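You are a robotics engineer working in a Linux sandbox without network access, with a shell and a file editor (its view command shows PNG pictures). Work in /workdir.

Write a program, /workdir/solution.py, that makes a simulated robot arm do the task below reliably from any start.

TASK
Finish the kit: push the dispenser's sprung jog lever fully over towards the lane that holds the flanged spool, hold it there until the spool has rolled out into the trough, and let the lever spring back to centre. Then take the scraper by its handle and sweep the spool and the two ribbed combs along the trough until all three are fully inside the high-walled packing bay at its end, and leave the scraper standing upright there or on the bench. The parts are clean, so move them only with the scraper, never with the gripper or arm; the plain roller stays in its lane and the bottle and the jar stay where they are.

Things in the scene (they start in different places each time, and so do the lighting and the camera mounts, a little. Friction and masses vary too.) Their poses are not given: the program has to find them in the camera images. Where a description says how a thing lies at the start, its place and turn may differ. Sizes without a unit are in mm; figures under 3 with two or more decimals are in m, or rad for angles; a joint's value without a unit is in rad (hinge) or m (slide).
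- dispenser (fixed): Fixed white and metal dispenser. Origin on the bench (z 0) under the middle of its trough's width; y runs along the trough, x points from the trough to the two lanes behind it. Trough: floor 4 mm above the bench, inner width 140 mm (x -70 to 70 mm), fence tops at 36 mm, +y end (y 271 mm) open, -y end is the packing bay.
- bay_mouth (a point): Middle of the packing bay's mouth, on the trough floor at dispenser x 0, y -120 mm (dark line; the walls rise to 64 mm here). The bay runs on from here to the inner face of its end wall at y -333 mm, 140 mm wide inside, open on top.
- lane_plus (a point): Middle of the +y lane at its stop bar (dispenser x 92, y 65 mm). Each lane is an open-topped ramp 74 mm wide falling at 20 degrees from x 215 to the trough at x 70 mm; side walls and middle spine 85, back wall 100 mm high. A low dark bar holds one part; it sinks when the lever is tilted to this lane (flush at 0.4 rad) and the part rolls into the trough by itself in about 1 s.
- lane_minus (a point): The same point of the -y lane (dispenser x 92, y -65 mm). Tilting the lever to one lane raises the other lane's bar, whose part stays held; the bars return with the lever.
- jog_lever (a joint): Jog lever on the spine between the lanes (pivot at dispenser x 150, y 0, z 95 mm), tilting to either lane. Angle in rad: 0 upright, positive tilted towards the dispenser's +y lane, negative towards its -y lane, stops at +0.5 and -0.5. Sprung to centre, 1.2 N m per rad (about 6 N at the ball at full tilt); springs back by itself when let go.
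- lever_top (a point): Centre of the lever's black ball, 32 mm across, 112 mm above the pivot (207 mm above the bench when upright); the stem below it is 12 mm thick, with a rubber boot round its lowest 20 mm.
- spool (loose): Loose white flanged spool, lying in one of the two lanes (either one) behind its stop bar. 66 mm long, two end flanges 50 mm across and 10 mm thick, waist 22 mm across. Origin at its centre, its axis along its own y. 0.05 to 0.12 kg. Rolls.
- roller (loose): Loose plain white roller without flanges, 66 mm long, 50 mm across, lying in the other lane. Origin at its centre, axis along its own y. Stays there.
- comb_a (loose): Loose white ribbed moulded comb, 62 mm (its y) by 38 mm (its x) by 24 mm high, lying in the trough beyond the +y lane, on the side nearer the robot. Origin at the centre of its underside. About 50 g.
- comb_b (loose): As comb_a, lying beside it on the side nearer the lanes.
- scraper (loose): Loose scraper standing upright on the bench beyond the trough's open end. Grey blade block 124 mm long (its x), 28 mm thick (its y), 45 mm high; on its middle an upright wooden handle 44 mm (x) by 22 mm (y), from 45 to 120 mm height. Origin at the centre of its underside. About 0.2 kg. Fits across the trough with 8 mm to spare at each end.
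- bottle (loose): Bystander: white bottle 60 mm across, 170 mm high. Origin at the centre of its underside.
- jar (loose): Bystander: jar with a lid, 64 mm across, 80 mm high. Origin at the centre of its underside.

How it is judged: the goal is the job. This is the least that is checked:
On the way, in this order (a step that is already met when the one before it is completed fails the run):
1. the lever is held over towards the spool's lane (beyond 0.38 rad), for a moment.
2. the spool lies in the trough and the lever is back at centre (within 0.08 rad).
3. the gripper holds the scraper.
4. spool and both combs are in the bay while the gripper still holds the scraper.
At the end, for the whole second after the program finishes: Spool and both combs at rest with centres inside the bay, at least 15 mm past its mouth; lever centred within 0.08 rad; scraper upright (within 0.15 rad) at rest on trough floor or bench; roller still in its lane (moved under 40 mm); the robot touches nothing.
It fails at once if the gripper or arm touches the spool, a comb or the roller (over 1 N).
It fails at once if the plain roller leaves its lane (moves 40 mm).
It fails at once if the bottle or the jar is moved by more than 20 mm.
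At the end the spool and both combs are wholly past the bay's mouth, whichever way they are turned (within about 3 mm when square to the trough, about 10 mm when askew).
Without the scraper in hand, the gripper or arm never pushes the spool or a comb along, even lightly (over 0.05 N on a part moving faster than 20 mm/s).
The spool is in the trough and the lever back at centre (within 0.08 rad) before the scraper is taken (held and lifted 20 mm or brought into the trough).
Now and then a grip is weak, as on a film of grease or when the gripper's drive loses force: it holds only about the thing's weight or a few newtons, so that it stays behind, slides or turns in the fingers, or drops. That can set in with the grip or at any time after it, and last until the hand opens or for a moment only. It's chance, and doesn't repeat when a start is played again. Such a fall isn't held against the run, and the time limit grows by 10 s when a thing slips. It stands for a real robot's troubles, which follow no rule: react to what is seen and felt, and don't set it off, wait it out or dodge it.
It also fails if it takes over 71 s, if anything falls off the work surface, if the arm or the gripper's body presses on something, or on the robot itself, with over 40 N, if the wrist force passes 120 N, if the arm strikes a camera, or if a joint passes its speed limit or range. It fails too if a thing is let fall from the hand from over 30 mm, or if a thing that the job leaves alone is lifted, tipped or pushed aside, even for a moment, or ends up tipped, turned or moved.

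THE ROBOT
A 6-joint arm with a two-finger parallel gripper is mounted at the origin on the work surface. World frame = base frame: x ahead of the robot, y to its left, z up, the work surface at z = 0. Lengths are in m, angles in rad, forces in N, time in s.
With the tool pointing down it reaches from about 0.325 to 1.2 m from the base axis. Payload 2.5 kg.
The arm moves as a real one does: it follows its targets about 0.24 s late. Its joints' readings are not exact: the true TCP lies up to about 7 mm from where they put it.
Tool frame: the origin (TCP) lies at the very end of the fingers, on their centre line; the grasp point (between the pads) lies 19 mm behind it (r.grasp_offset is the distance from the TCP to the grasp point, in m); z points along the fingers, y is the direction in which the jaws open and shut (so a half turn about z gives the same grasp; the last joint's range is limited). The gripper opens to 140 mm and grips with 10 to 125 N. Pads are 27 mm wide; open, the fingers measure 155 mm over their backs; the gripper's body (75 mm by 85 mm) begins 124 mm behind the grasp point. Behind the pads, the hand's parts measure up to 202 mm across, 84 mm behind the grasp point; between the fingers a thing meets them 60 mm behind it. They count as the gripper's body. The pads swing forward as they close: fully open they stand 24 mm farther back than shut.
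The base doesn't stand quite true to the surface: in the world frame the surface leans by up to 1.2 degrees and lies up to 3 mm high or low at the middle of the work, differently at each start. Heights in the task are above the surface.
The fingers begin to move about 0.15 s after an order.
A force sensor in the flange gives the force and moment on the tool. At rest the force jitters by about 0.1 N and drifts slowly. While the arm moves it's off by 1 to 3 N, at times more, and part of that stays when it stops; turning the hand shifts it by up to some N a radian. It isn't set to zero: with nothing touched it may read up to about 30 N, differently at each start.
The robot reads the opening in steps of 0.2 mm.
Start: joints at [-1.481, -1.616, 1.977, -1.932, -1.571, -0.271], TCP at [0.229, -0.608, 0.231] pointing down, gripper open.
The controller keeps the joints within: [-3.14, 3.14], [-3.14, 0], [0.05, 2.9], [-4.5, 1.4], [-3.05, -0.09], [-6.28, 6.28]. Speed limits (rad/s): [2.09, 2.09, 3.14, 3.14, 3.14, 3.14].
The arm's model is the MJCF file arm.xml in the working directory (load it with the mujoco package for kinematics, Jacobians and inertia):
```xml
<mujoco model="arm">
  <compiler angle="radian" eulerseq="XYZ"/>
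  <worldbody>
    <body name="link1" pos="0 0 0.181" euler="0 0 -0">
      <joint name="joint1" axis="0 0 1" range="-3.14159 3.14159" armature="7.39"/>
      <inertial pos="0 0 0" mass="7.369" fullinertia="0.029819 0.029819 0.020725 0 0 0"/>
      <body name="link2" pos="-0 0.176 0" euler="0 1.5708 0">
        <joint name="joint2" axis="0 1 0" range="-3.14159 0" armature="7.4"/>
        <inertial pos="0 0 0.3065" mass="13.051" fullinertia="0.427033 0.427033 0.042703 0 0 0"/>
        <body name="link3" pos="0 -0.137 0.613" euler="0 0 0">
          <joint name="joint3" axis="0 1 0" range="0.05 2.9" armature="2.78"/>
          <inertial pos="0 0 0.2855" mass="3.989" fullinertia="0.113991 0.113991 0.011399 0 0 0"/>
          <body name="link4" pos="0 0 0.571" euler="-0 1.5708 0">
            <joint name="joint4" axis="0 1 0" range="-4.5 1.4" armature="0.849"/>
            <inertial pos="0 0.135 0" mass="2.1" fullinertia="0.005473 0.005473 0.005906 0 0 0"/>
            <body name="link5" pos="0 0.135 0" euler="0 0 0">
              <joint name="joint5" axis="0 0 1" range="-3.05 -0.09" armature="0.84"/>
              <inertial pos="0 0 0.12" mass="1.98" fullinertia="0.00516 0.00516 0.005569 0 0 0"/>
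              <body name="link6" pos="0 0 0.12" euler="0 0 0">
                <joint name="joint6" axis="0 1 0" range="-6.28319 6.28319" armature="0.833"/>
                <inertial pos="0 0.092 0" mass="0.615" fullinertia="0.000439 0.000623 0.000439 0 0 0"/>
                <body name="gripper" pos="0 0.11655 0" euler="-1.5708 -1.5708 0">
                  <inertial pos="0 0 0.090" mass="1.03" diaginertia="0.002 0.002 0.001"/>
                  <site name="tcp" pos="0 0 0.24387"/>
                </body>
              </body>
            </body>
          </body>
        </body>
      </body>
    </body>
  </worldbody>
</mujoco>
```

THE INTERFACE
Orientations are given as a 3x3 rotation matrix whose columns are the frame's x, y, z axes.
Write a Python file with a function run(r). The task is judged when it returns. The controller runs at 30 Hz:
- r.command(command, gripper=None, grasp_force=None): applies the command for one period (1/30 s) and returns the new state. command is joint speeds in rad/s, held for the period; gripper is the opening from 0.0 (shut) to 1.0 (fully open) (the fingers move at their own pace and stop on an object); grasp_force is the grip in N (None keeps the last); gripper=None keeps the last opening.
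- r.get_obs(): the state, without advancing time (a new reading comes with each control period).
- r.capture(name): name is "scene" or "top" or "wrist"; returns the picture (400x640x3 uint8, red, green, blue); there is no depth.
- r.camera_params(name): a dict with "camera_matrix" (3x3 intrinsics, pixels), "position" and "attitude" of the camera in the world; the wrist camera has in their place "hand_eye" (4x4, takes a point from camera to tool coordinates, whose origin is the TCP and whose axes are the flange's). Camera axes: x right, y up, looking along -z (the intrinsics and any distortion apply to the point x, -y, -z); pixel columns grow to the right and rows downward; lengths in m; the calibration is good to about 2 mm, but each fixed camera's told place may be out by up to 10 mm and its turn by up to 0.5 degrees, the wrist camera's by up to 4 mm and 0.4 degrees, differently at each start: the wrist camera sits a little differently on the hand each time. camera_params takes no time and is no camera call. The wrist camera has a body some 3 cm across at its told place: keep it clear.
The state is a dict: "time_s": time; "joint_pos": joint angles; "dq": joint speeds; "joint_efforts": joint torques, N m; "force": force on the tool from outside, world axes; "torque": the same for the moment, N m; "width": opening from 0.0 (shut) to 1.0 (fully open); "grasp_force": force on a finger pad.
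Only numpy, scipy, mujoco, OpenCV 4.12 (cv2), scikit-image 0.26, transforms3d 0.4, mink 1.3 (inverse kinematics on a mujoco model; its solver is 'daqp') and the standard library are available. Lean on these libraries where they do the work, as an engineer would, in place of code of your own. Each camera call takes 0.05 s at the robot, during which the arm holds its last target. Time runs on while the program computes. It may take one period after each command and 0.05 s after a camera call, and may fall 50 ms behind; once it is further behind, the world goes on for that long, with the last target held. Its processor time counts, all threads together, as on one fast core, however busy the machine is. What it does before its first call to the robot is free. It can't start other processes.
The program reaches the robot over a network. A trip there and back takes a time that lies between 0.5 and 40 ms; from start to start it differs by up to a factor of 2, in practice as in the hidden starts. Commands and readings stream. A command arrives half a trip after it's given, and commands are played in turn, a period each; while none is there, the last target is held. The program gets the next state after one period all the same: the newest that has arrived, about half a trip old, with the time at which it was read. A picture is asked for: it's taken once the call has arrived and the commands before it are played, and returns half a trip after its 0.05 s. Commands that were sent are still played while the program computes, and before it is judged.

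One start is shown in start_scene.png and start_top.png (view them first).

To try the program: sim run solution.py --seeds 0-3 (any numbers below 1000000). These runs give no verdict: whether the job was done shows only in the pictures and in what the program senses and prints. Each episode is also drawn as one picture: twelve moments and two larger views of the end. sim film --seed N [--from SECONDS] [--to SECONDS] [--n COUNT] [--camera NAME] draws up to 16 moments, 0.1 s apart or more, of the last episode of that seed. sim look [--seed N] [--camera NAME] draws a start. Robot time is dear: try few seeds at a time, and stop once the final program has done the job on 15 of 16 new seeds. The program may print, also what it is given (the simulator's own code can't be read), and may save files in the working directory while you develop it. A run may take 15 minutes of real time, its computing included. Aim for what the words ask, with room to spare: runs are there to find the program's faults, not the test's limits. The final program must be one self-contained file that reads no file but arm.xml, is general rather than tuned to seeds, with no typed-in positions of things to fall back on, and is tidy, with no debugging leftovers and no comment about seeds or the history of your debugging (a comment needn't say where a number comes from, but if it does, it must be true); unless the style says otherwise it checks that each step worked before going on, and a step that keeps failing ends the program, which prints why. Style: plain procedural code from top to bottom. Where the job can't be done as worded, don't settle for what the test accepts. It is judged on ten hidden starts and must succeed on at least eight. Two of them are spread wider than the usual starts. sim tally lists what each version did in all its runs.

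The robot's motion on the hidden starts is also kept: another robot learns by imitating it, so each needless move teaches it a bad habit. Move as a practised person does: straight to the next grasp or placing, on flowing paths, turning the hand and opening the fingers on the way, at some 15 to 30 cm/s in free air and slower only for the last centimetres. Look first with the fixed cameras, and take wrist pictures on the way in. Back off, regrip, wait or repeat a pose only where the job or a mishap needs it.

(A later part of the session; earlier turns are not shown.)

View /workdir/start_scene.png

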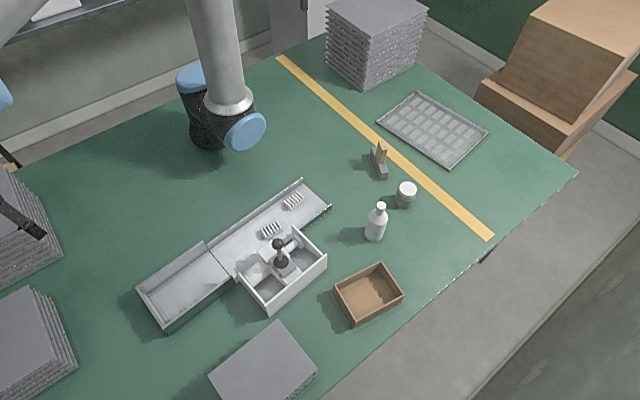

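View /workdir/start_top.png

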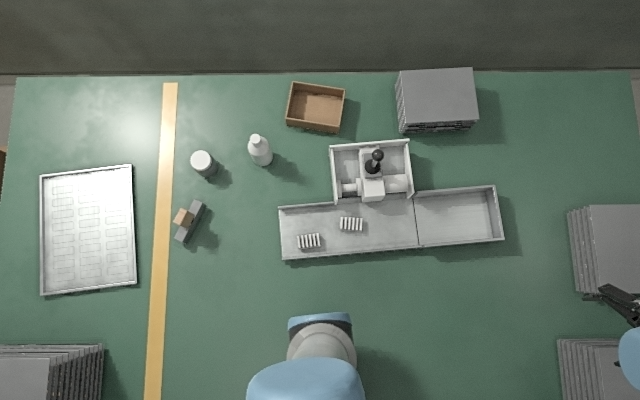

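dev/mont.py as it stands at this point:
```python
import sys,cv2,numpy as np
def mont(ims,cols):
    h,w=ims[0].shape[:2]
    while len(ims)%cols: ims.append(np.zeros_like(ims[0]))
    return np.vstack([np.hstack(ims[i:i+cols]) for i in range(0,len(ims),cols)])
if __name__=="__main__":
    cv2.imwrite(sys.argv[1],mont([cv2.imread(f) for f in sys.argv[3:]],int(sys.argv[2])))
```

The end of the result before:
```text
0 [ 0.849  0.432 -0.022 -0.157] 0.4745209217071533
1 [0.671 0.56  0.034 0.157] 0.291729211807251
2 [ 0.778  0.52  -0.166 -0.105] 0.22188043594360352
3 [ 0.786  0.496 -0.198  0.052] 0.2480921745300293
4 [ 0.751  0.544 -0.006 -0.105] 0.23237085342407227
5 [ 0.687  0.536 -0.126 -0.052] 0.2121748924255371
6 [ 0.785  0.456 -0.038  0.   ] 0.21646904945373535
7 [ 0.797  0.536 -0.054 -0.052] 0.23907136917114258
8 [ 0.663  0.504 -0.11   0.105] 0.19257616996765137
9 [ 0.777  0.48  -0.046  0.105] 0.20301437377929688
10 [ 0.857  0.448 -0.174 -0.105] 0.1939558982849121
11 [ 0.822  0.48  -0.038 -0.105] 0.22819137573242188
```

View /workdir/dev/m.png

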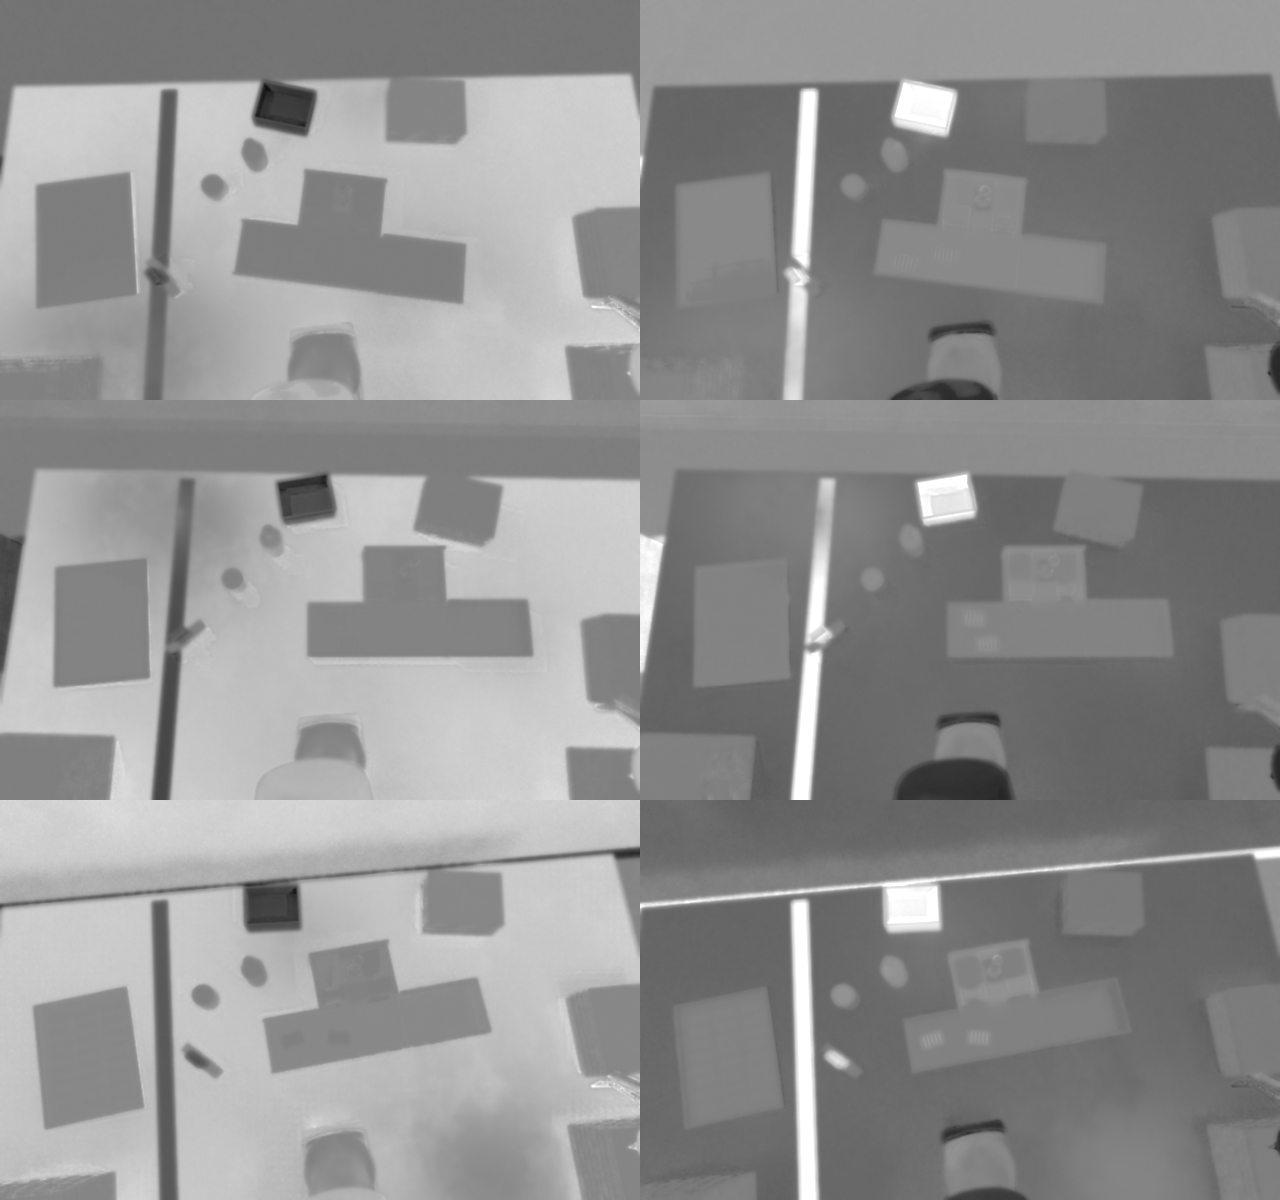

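```bash
cd /workdir; cat > dev/rec.py <<'E'

import pickle as _pk, hashlib as _hl, traceback as _tb
class _Rec:
    def __init__(s,r): s.r=r; s.log=[]; s.pics=[]; s.grasp_offset=r.grasp_offset
    def command(s,c,gripper=None,grasp_force=None):
        o=s.r.command(c,gripper=gripper,grasp_force=grasp_force); s.log.append((np.array(c),gripper,o)); return o
    def get_obs(s): return s.r.get_obs()
    def camera_params(s,n): return s.r.camera_params(n)
    def capture(s,n):
        a=s.r.get_obs(); im=s.r.capture(n); s.pics.append(dict(name=n,img=im,before=a,after=s.r.get_obs(),n=len(s.log))); return im
_run=run
def run(r):
    R=_Rec(r)
    try: _run(R)
    except Exception: print(_tb.format_exc())
    cams={n:r.camera_params(n) for n in('top','scene','wrist')}
    k=_hl.md5(np.array(cams['top']['position']).tobytes()).hexdigest()[:6]
    print('key',k)
    _pk.dump(dict(log=R.log,pics=R.pics,cams=cams),open(f'data/r_{k}.pkl','wb'))
E
cat > dev/go.sh <<'E'
#!/bin/bash
# go.sh seeds tag files...
s=$1; t=$2; shift; shift
cat "$@" dev/rec.py > dev/logged.py
sim run dev/logged.py --seeds $s | tee dev/out.txt
awk '/^seed/{s=$2;sub(":","",s)} /key /{print s,$2}' dev/out.txt | while read s k; do mv data/r_$k.pkl data/$t$s.pkl; done
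E
chmod +x dev/go.sh
cat > dev/p1.py <<'E'
def run(r):
    m=mujoco.MjModel.from_xml_path('arm.xml');conf=mink.Configuration(m)
    task=mink.FrameTask('tcp','site',1.,1.)
    top=mkview(r.capture('top'),r.camera_params('top'));r.capture('scene')
    _,x,y,yaw=coarse(top);D=frame((x,y,0),yaw)
    conf.update(r.get_obs()['joint_pos'])
    T=conf.get_transform_frame_to_world('tcp','site').as_matrix()
    cur=np.r_[T[:3,3],np.arctan2(T[1,0],T[0,0])]
    def go(p,yw,dur,g=None,shots=()):
        nonlocal cur
        e=np.r_[p,yw];n=int(dur*30)
        for i in range(1,n+1):
            s=i/n;s=s*s*(3-2*s);c=cur+(e-cur)*s
            task.set_target(mink.SE3.from_matrix(frame(c[:3],c[3])@np.diag([1,-1,-1,1.])))
            q=conf.q.copy()
            for _ in range(2): conf.integrate_inplace(mink.solve_ik(conf,[task],1.,'daqp',damping=1e-8),1.)
            r.command((conf.q-q)*30,gripper=g)
            if i in shots:r.capture('wrist')
        cur=e
        for i in range(25): r.command(np.zeros(6))
        r.capture('wrist')
    go(apply(D,(.08,-.15,.30)),yaw,2.8,0.)
    go(apply(D,(.15,.15,.27)),yaw,1.8,0.,shots=(15,27,39))
    go(apply(D,(.15,.06,.19)),yaw,1.,0.)
    ray=top.pose[:3,:3]@np.linalg.inv(top.K)@[154,276,1];c=top.pose[:3,3];h=c+ray*(.12-c[2])/ray[2]
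    go(h+[0,0,.06],.7,2.,.43)
    go(apply(D,(0,.31,.085)),yaw,2.,.16) if 0 else None
    go(apply(D,(0,.30,.18)),yaw,1.,.16)
    go(apply(D,(0,.30,.075)),yaw,.8)
    go(apply(D,(0,-.12,.08)),yaw,2.5,shots=(25,50))
E
dev/go.sh 0 probe dev/p0.py dev/p1.py
cat > dev/pics.py <<'E'
import sys,pickle,cv2;sys.path.insert(0,'dev')
from mont import mont
d=pickle.load(open(f'data/{sys.argv[1]}.pkl','rb'))
ims=[]
for i,p in enumerate(d['pics']):
    if i<2: continue
    im=p['img'][...,::-1].copy();cv2.putText(im,f"{i} t={p['before']['time_s']:.2f}",(5,20),0,.6,(0,0,255),2);ims.append(im)
cv2.imwrite('dev/m.png',mont(ims,3))
E
python dev/pics.py probe0
```

View /workdir/dev/m.png

```text
seed 0: ran (20.37 s, 0.49 s of it while the program computed)
  peaks (forces smoothed over 0.04 s; joint_speed as a share of its limit): {'wrist_N': 1.1, 'joint_speed': 0.31}
  printed:
    key 5caa10
seed 0 drawn, picture: /workdir/pics/film_13_0.png
1 run
```

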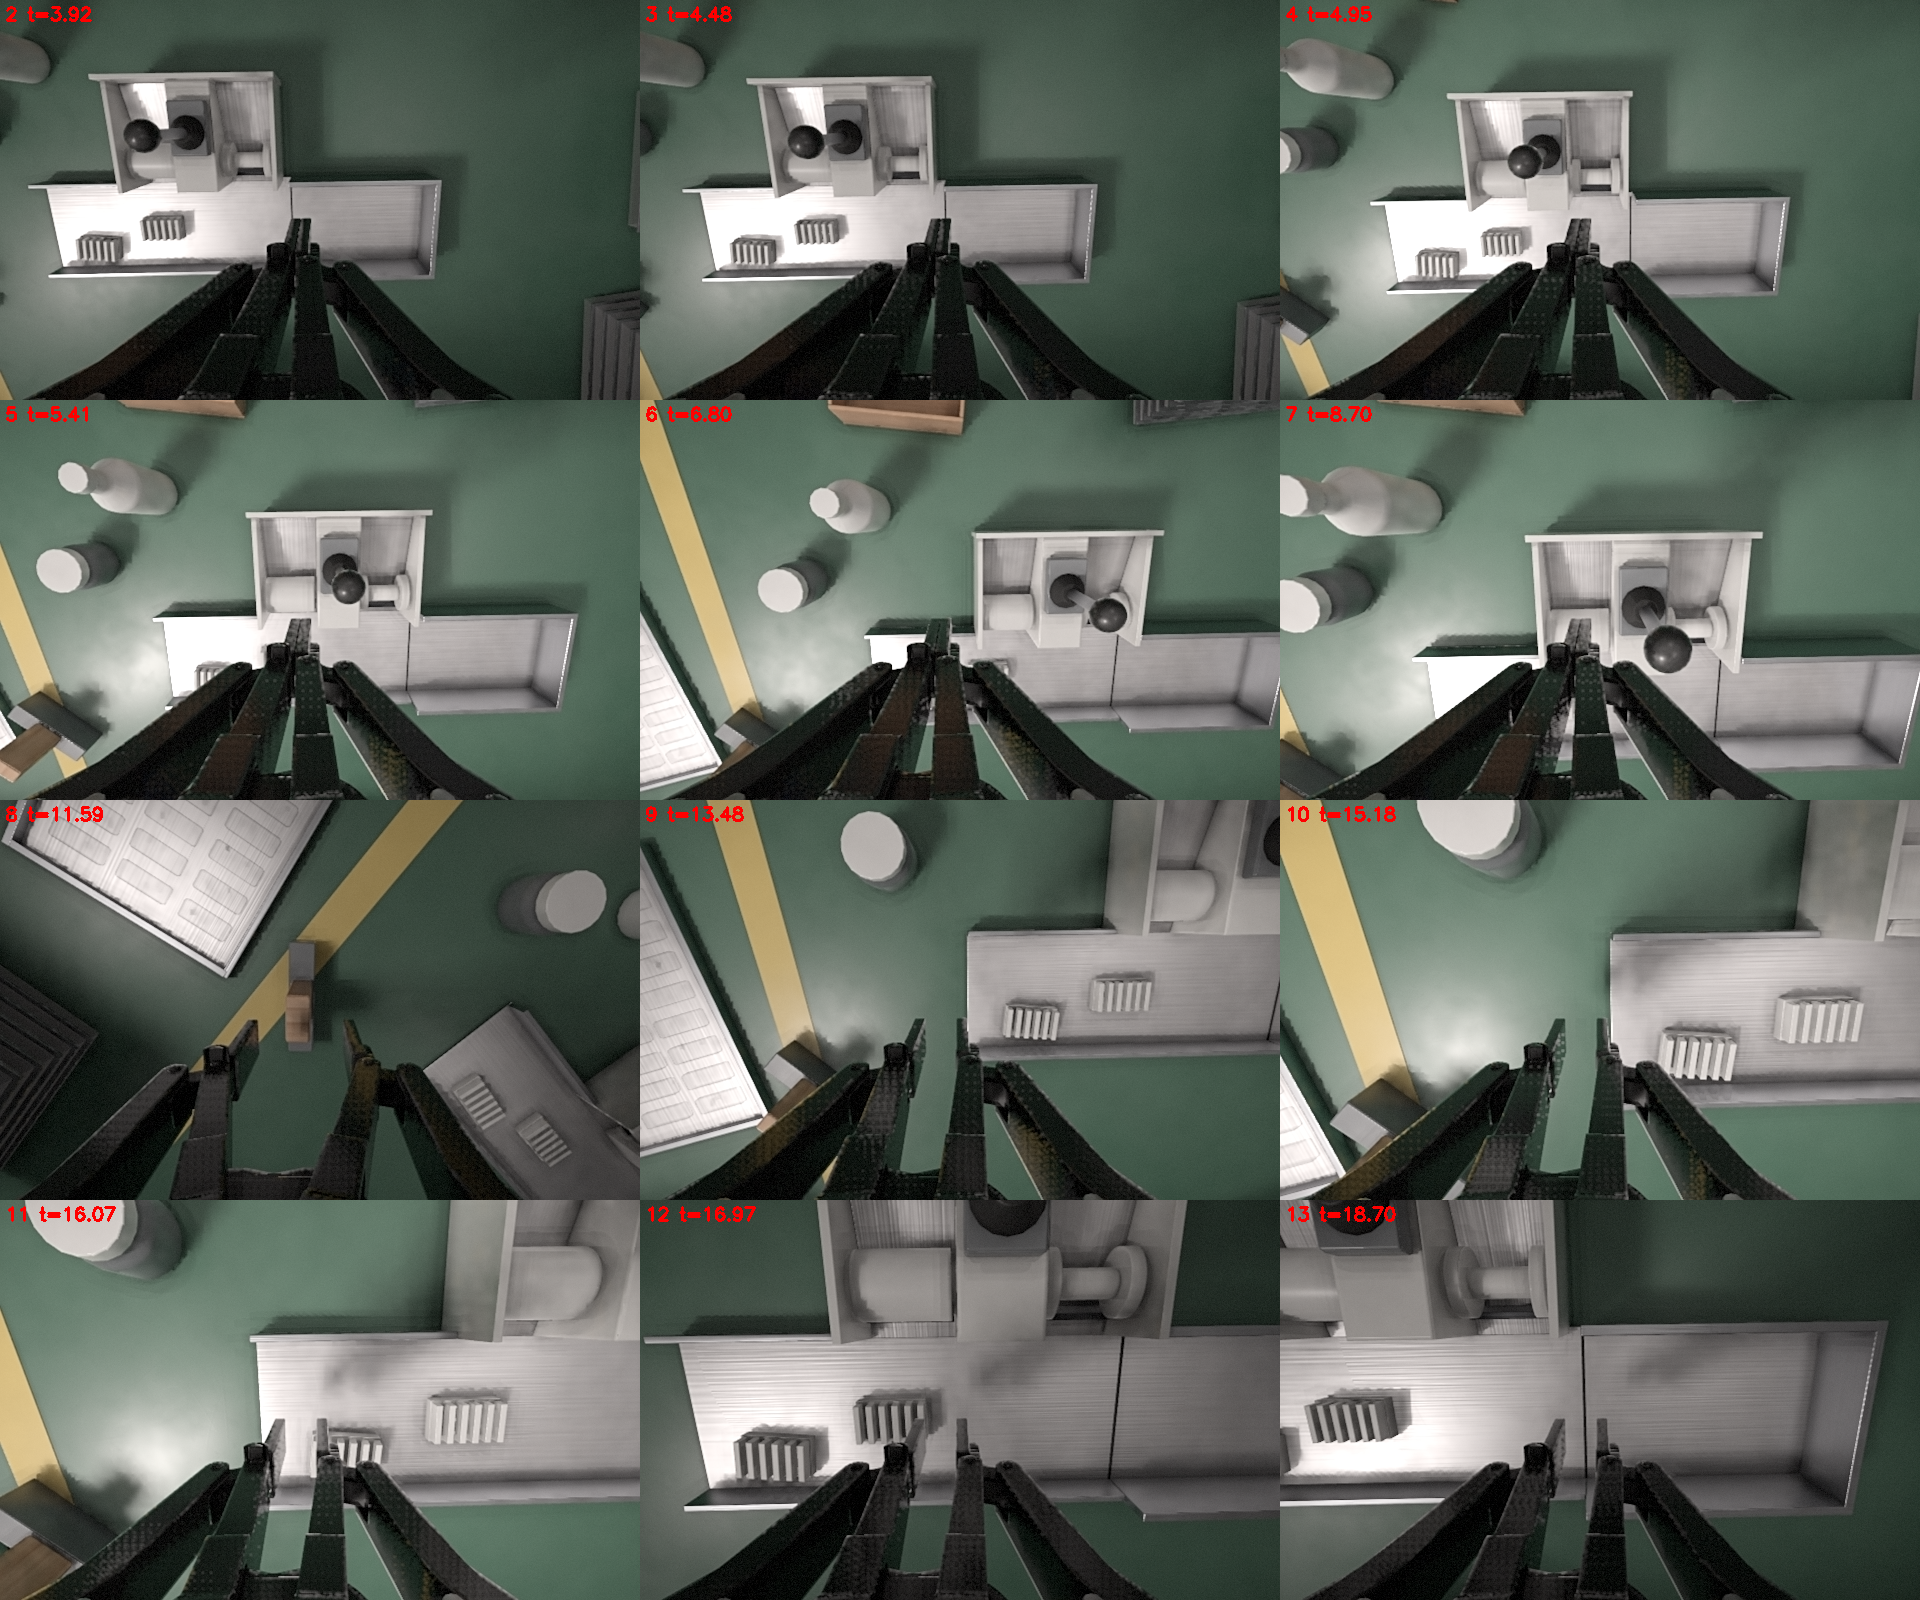

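```bash
cd /workdir; cat > dev/t1.py <<'E'
import pickle,numpy as np
np.set_printoptions(precision=4,suppress=True,linewidth=160)
d=pickle.load(open('data/probe0.pkl','rb'));L=d['log']
q0=d['pics'][1]['after']['joint_pos']
qc=q0+np.cumsum([l[0] for l in L],0)/30;q=np.array([l[2]['joint_pos'] for l in L]);t=np.array([l[2]['time_s'] for l in L])
for i in list(range(0,110,4))+list(range(128,152)): print(i,round(t[i],3),qc[i,0].round(4),q[i,0].round(4),L[i][0][0].round(3),L[i][2]['dq'][0].round(3),L[i][2]['force'].round(1),round(L[i][2]['width'],3),round(L[i][2]['grasp_force'],1))
for p in d['pics']: print(p['before']['time_s'],p['after']['time_s'],t[min(p['n'],len(t)-1)],(qc-q)[p['n']-1],p['after']['force'])
E
python dev/t1.py; python -c "import matplotlib;print(1)"
cat > dev/p2.py <<'E'
import itertools
def kin():
    m=mujoco.MjModel.from_xml_path('arm.xml');c=mink.Configuration(m)
    def f(q):
        c.update(q);return c.get_transform_frame_to_world('tcp','site').as_matrix()
    return f
def disp_boxes(w=6,lw=8,bw=8,ly=102,bx=215,by=110):
  return np.array([
    [(-70-w,-333-w,0),(70+w,271,4)],
    [(-70-w,-120,0),(-70,271,36)],[(70,ly+lw,0),(70+w,271,36)],
    [(-70-w,-333-w,0),(-70,-120,64)],[(70,-333-w,0),(70+w,-120,64)],[(-70-w,-333-w,0),(70+w,-333,64)],
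    [(70,ly,0),(bx,ly+lw,85)],[(70,-ly-lw,0),(bx,-ly,85)],[(70,-28,0),(bx,28,85)],[(bx,-by,0),(bx+bw,by,100)]])/1000
def box_edges(boxes,step):
    P,Dn=[],[]
    for lo,hi in boxes:
        for ax in range(3):
            n=max(2,int((hi[ax]-lo[ax])/step))
            for c in itertools.product(*[(lo[k],hi[k]) if k!=ax else (0,) for k in range(3)]):
                p=np.tile(c,(n,1)).astype(float);p[:,ax]=lo[ax]+(np.arange(n)+.5)/n*(hi[ax]-lo[ax]);P.append(p);Dn.append(np.tile(np.eye(3)[ax],(n,1)))
    return np.vstack(P),np.vstack(Dn)
def hidden(P,eye,boxes):
    d=(eye-P)[:,None]+1e-12
    a=(boxes[:,0]+2e-4-P[:,None])/d;b=(boxes[:,1]-2e-4-P[:,None])/d
    return (np.maximum(np.minimum(a,b).max(2),0)<np.maximum(a,b).min(2)).any(1)
E
cat > dev/t2.py <<'E'
exec(open('dev/p0.py').read());exec(open('dev/p2.py').read())
import pickle,sys;sys.path.insert(0,'dev')
from mont import mont
d=pickle.load(open('data/probe0.pkl','rb'))
ims=[cv2.resize(d['pics'][i]['img'][a:a+250,:,::-1],None,fx=3,fy=3,interpolation=cv2.INTER_CUBIC) for i,a in((5,90),(13,0))]
cv2.imwrite('dev/m.png',mont(ims,1))
E
python dev/t2.py
```

View /workdir/dev/m.png

```text
0 0.325 -1.4808 -1.481 0.006 0.001 [ 2.9  5.1 -8.3] 1.001 0.0
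4 0.458 -1.4762 -1.4807 0.052 0.008 [ 2.6  4.4 -8.5] 0.994 0.0
8 0.592 -1.4656 -1.4781 0.095 0.033 [  1.8   5.1 -10.1] 0.765 0.0
12 0.725 -1.4495 -1.4711 0.137 0.07 [ 1.8  4.1 -9.3] 0.528 0.0
16 0.858 -1.4277 -1.459 0.179 0.112 [ 2.9  2.9 -8.8] 0.291 0.0
20 0.992 -1.4004 -1.4415 0.221 0.151 [ 2.2  5.3 -9.3] 0.051 0.0
24 1.125 -1.3673 -1.4184 0.264 0.193 [ 1.6  5.5 -8.7] 0.0 0.0
28 1.258 -1.3287 -1.3897 0.306 0.237 [ 0.9  4.9 -8.4] 0.0 0.0
32 1.392 -1.2844 -1.3554 0.347 0.278 [ 0.9  6.3 -9.6] 0.0 0.0
36 1.525 -1.2349 -1.3155 0.386 0.32 [-0.3  5.6 -8. ] 0.0 0.0
40 1.658 -1.1806 -1.2702 0.419 0.359 [ 0.4  5.2 -8.2] 0.0 0.0
44 1.792 -1.1225 -1.2198 0.444 0.394 [-1.6  5.4 -9.5] 0.0 0.0
48 1.925 -1.0619 -1.1651 0.459 0.425 [ 1.   5.3 -8.9] 0.0 0.0
52 2.058 -1.0003 -1.1071 0.461 0.446 [-1.2  4.5 -8.7] 0.0 0.0
56 2.192 -0.9398 -1.047 0.448 0.453 [-2.4  4.4 -8.7] 0.0 0.0
60 2.325 -0.8821 -0.9867 0.42 0.45 [-1.8  5.3 -8.1] 0.0 0.0
64 2.458 -0.8295 -0.9278 0.378 0.43 [-2.6  4.3 -9.4] 0.0 0.0
68 2.592 -0.7836 -0.8724 0.322 0.398 [-3.7  3.8 -8.7] 0.0 0.0
72 2.725 -0.7463 -0.8224 0.254 0.35 [ -2.2   4.3 -10.2] 0.0 0.0
76 2.858 -0.719 -0.7795 0.175 0.292 [-3.3  3.1 -8.3] 0.0 0.0
80 2.992 -0.703 -0.7453 0.086 0.219 [-3.5  2.4 -8.8] 0.0 0.0
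84 3.125 -0.6992 -0.7213 0.0 0.136 [-3.2  3.2 -9.3] 0.0 0.0
88 3.258 -0.6992 -0.7083 0.0 0.063 [-3.   3.4 -8.2] 0.0 0.0
92 3.392 -0.6992 -0.7027 0.0 0.026 [-4.   2.7 -8.4] 0.0 0.0
96 3.525 -0.6992 -0.7005 0.0 0.009 [-4.   3.3 -8.7] 0.0 0.0
100 3.658 -0.6992 -0.6997 0.0 0.002 [-4.2  2.9 -9. ] 0.0 0.0
104 3.792 -0.6992 -0.6994 0.0 0.001 [-4.1  3.  -8.9] 0.0 0.0
108 3.925 -0.6992 -0.6993 0.0 -0.001 [-4.3  3.  -9. ] 0.0 0.0
128 4.717 -0.5113 -0.5943 0.468 0.297 [-4.1  1.6 -8.2] 0.0 0.0
129 4.75 -0.4954 -0.5839 0.477 0.323 [-4.3  0.8 -8.2] 0.0 0.0
130 4.783 -0.4793 -0.5728 0.484 0.35 [-4.6  1.5 -8.9] 0.0 0.0
131 4.817 -0.463 -0.5608 0.49 0.371 [-3.5  1.8 -9.1] 0.0 0.0
132 4.85 -0.4465 -0.548 0.494 0.394 [-3.6  1.1 -9.3] 0.0 0.0
133 4.883 -0.43 -0.5347 0.496 0.408 [-3.1  1.6 -7.8] 0.0 0.0
134 4.917 -0.4134 -0.5207 0.497 0.425 [-2.9  2.5 -8.2] 0.0 0.0
135 4.95 -0.3969 -0.5063 0.496 0.44 [-3.1  2.4 -8.8] 0.0 0.0
136 5.042 -0.3804 -0.4661 0.493 0.403 [-2.9  3.  -9.1] 0.0 0.0
137 5.075 -0.3641 -0.4531 0.489 0.379 [-3.7  1.8 -9.8] 0.0 0.0
138 5.108 -0.348 -0.4406 0.484 0.373 [-5.2  2.5 -9.9] 0.0 0.0
139 5.142 -0.3321 -0.4281 0.477 0.382 [ -5.8   1.3 -11.4] 0.0 0.0
140 5.175 -0.3165 -0.4152 0.468 0.394 [-4.6  0.3 -9.3] 0.0 0.0
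141 5.208 -0.3012 -0.4019 0.458 0.406 [-3.6  1.1 -9.2] 0.0 0.0
142 5.242 -0.2863 -0.3882 0.447 0.415 [-3.1  1.3 -8.7] 0.0 0.0
143 5.275 -0.2719 -0.3742 0.434 0.425 [-3.8  1.5 -9.1] 0.0 0.0
144 5.308 -0.2578 -0.36 0.421 0.43 [ -2.6   1.4 -10.3] 0.0 0.0
145 5.342 -0.2443 -0.3457 0.406 0.431 [-3.8  2.8 -8. ] 0.0 0.0
146 5.375 -0.2313 -0.3314 0.39 0.432 [-3.8  3.3 -8.4] 0.0 0.0
147 5.408 -0.2188 -0.3171 0.373 0.426 [-4.5  3.8 -9.8] 0.0 0.0
148 5.5 -0.207 -0.2797 0.355 0.363 [-4.1  3.1 -8.8] 0.0 0.0
149 5.533 -0.1958 -0.2682 0.337 0.333 [-3.1  2.9 -8.1] 0.0 0.0
150 5.567 -0.1852 -0.2574 0.317 0.319 [-4.2  2.  -7.9] 0.0 0.0
151 5.6 -0.1753 -0.247 0.297 0.31 [-4.1  3.5 -7.9] 0.0 0.0
0.0 0.0583 0.325 [-0.0001  0.     -0.     -0.     -0.     -0.0001] [ 3.0182  5.0245 -8.3576]
0.0583 0.1083 0.325 [-0.0001  0.     -0.     -0.     -0.     -0.0001] [ 2.8938  5.1274 -8.3737]
3.925 3.9833 4.0167 [ 0.0001  0.     -0.      0.     -0.     -0.    ] [-4.2008  2.9266 -8.836 ]
4.4833 4.55 4.5833 [ 0.0703  0.008   0.0009 -0.0089  0.      0.0701] [-2.6153  4.1613 -9.5295]
4.95 5.0083 5.0417 [ 0.1094  0.0284 -0.0101 -0.0183  0.      0.1092] [-2.2628  2.5759 -8.7817]
5.4083 5.4667 5.5 [ 0.0982  0.0419 -0.0225 -0.0193 -0.      0.0982] [-4.2017  3.6246 -8.4741]
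6.8 6.8667 6.9 [ 0.0001  0.     -0.     -0.     -0.      0.0001] [-3.6886  3.1493 -8.6455]
8.7 8.7583 8.7917 [-0.0001  0.      0.     -0.0001 -0.     -0.0001] [-3.626   3.1237 -8.0678]
11.5917 11.65 11.6833 [ 0.0001  0.     -0.     -0.     -0.     -0.    ] [-5.5341 -2.3139 -9.005 ]
13.4833 13.55 13.5833 [-0.0001 -0.      0.      0.     -0.      0.0002] [-4.2603  3.1367 -8.5998]
15.1833 15.2417 15.275 [ 0.      0.0001  0.0001 -0.0001 -0.      0.    ] [-3.405   2.9345 -8.4179]
16.075 16.1333 16.1667 [-0.0944 -0.049   0.0374  0.0116 -0.     -0.0943] [-3.0655  2.7217 -9.4403]
16.9667 17.0333 17.0667 [-0.1358 -0.0238  0.0131  0.0107 -0.     -0.1358] [-4.0964  2.0643 -6.5088]
18.7 18.7583 18.7 [-0.0001  0.     -0.     -0.     -0.     -0.0001] [-3.5374  2.8139 -8.6015]
Traceback (most recent call last):
  File "<string>", line 1, in <module>
    import matplotlib;print(1)
    ^^^^^^^^^^^^^^^^^
ModuleNotFoundError: No module named 'matplotlib'
```

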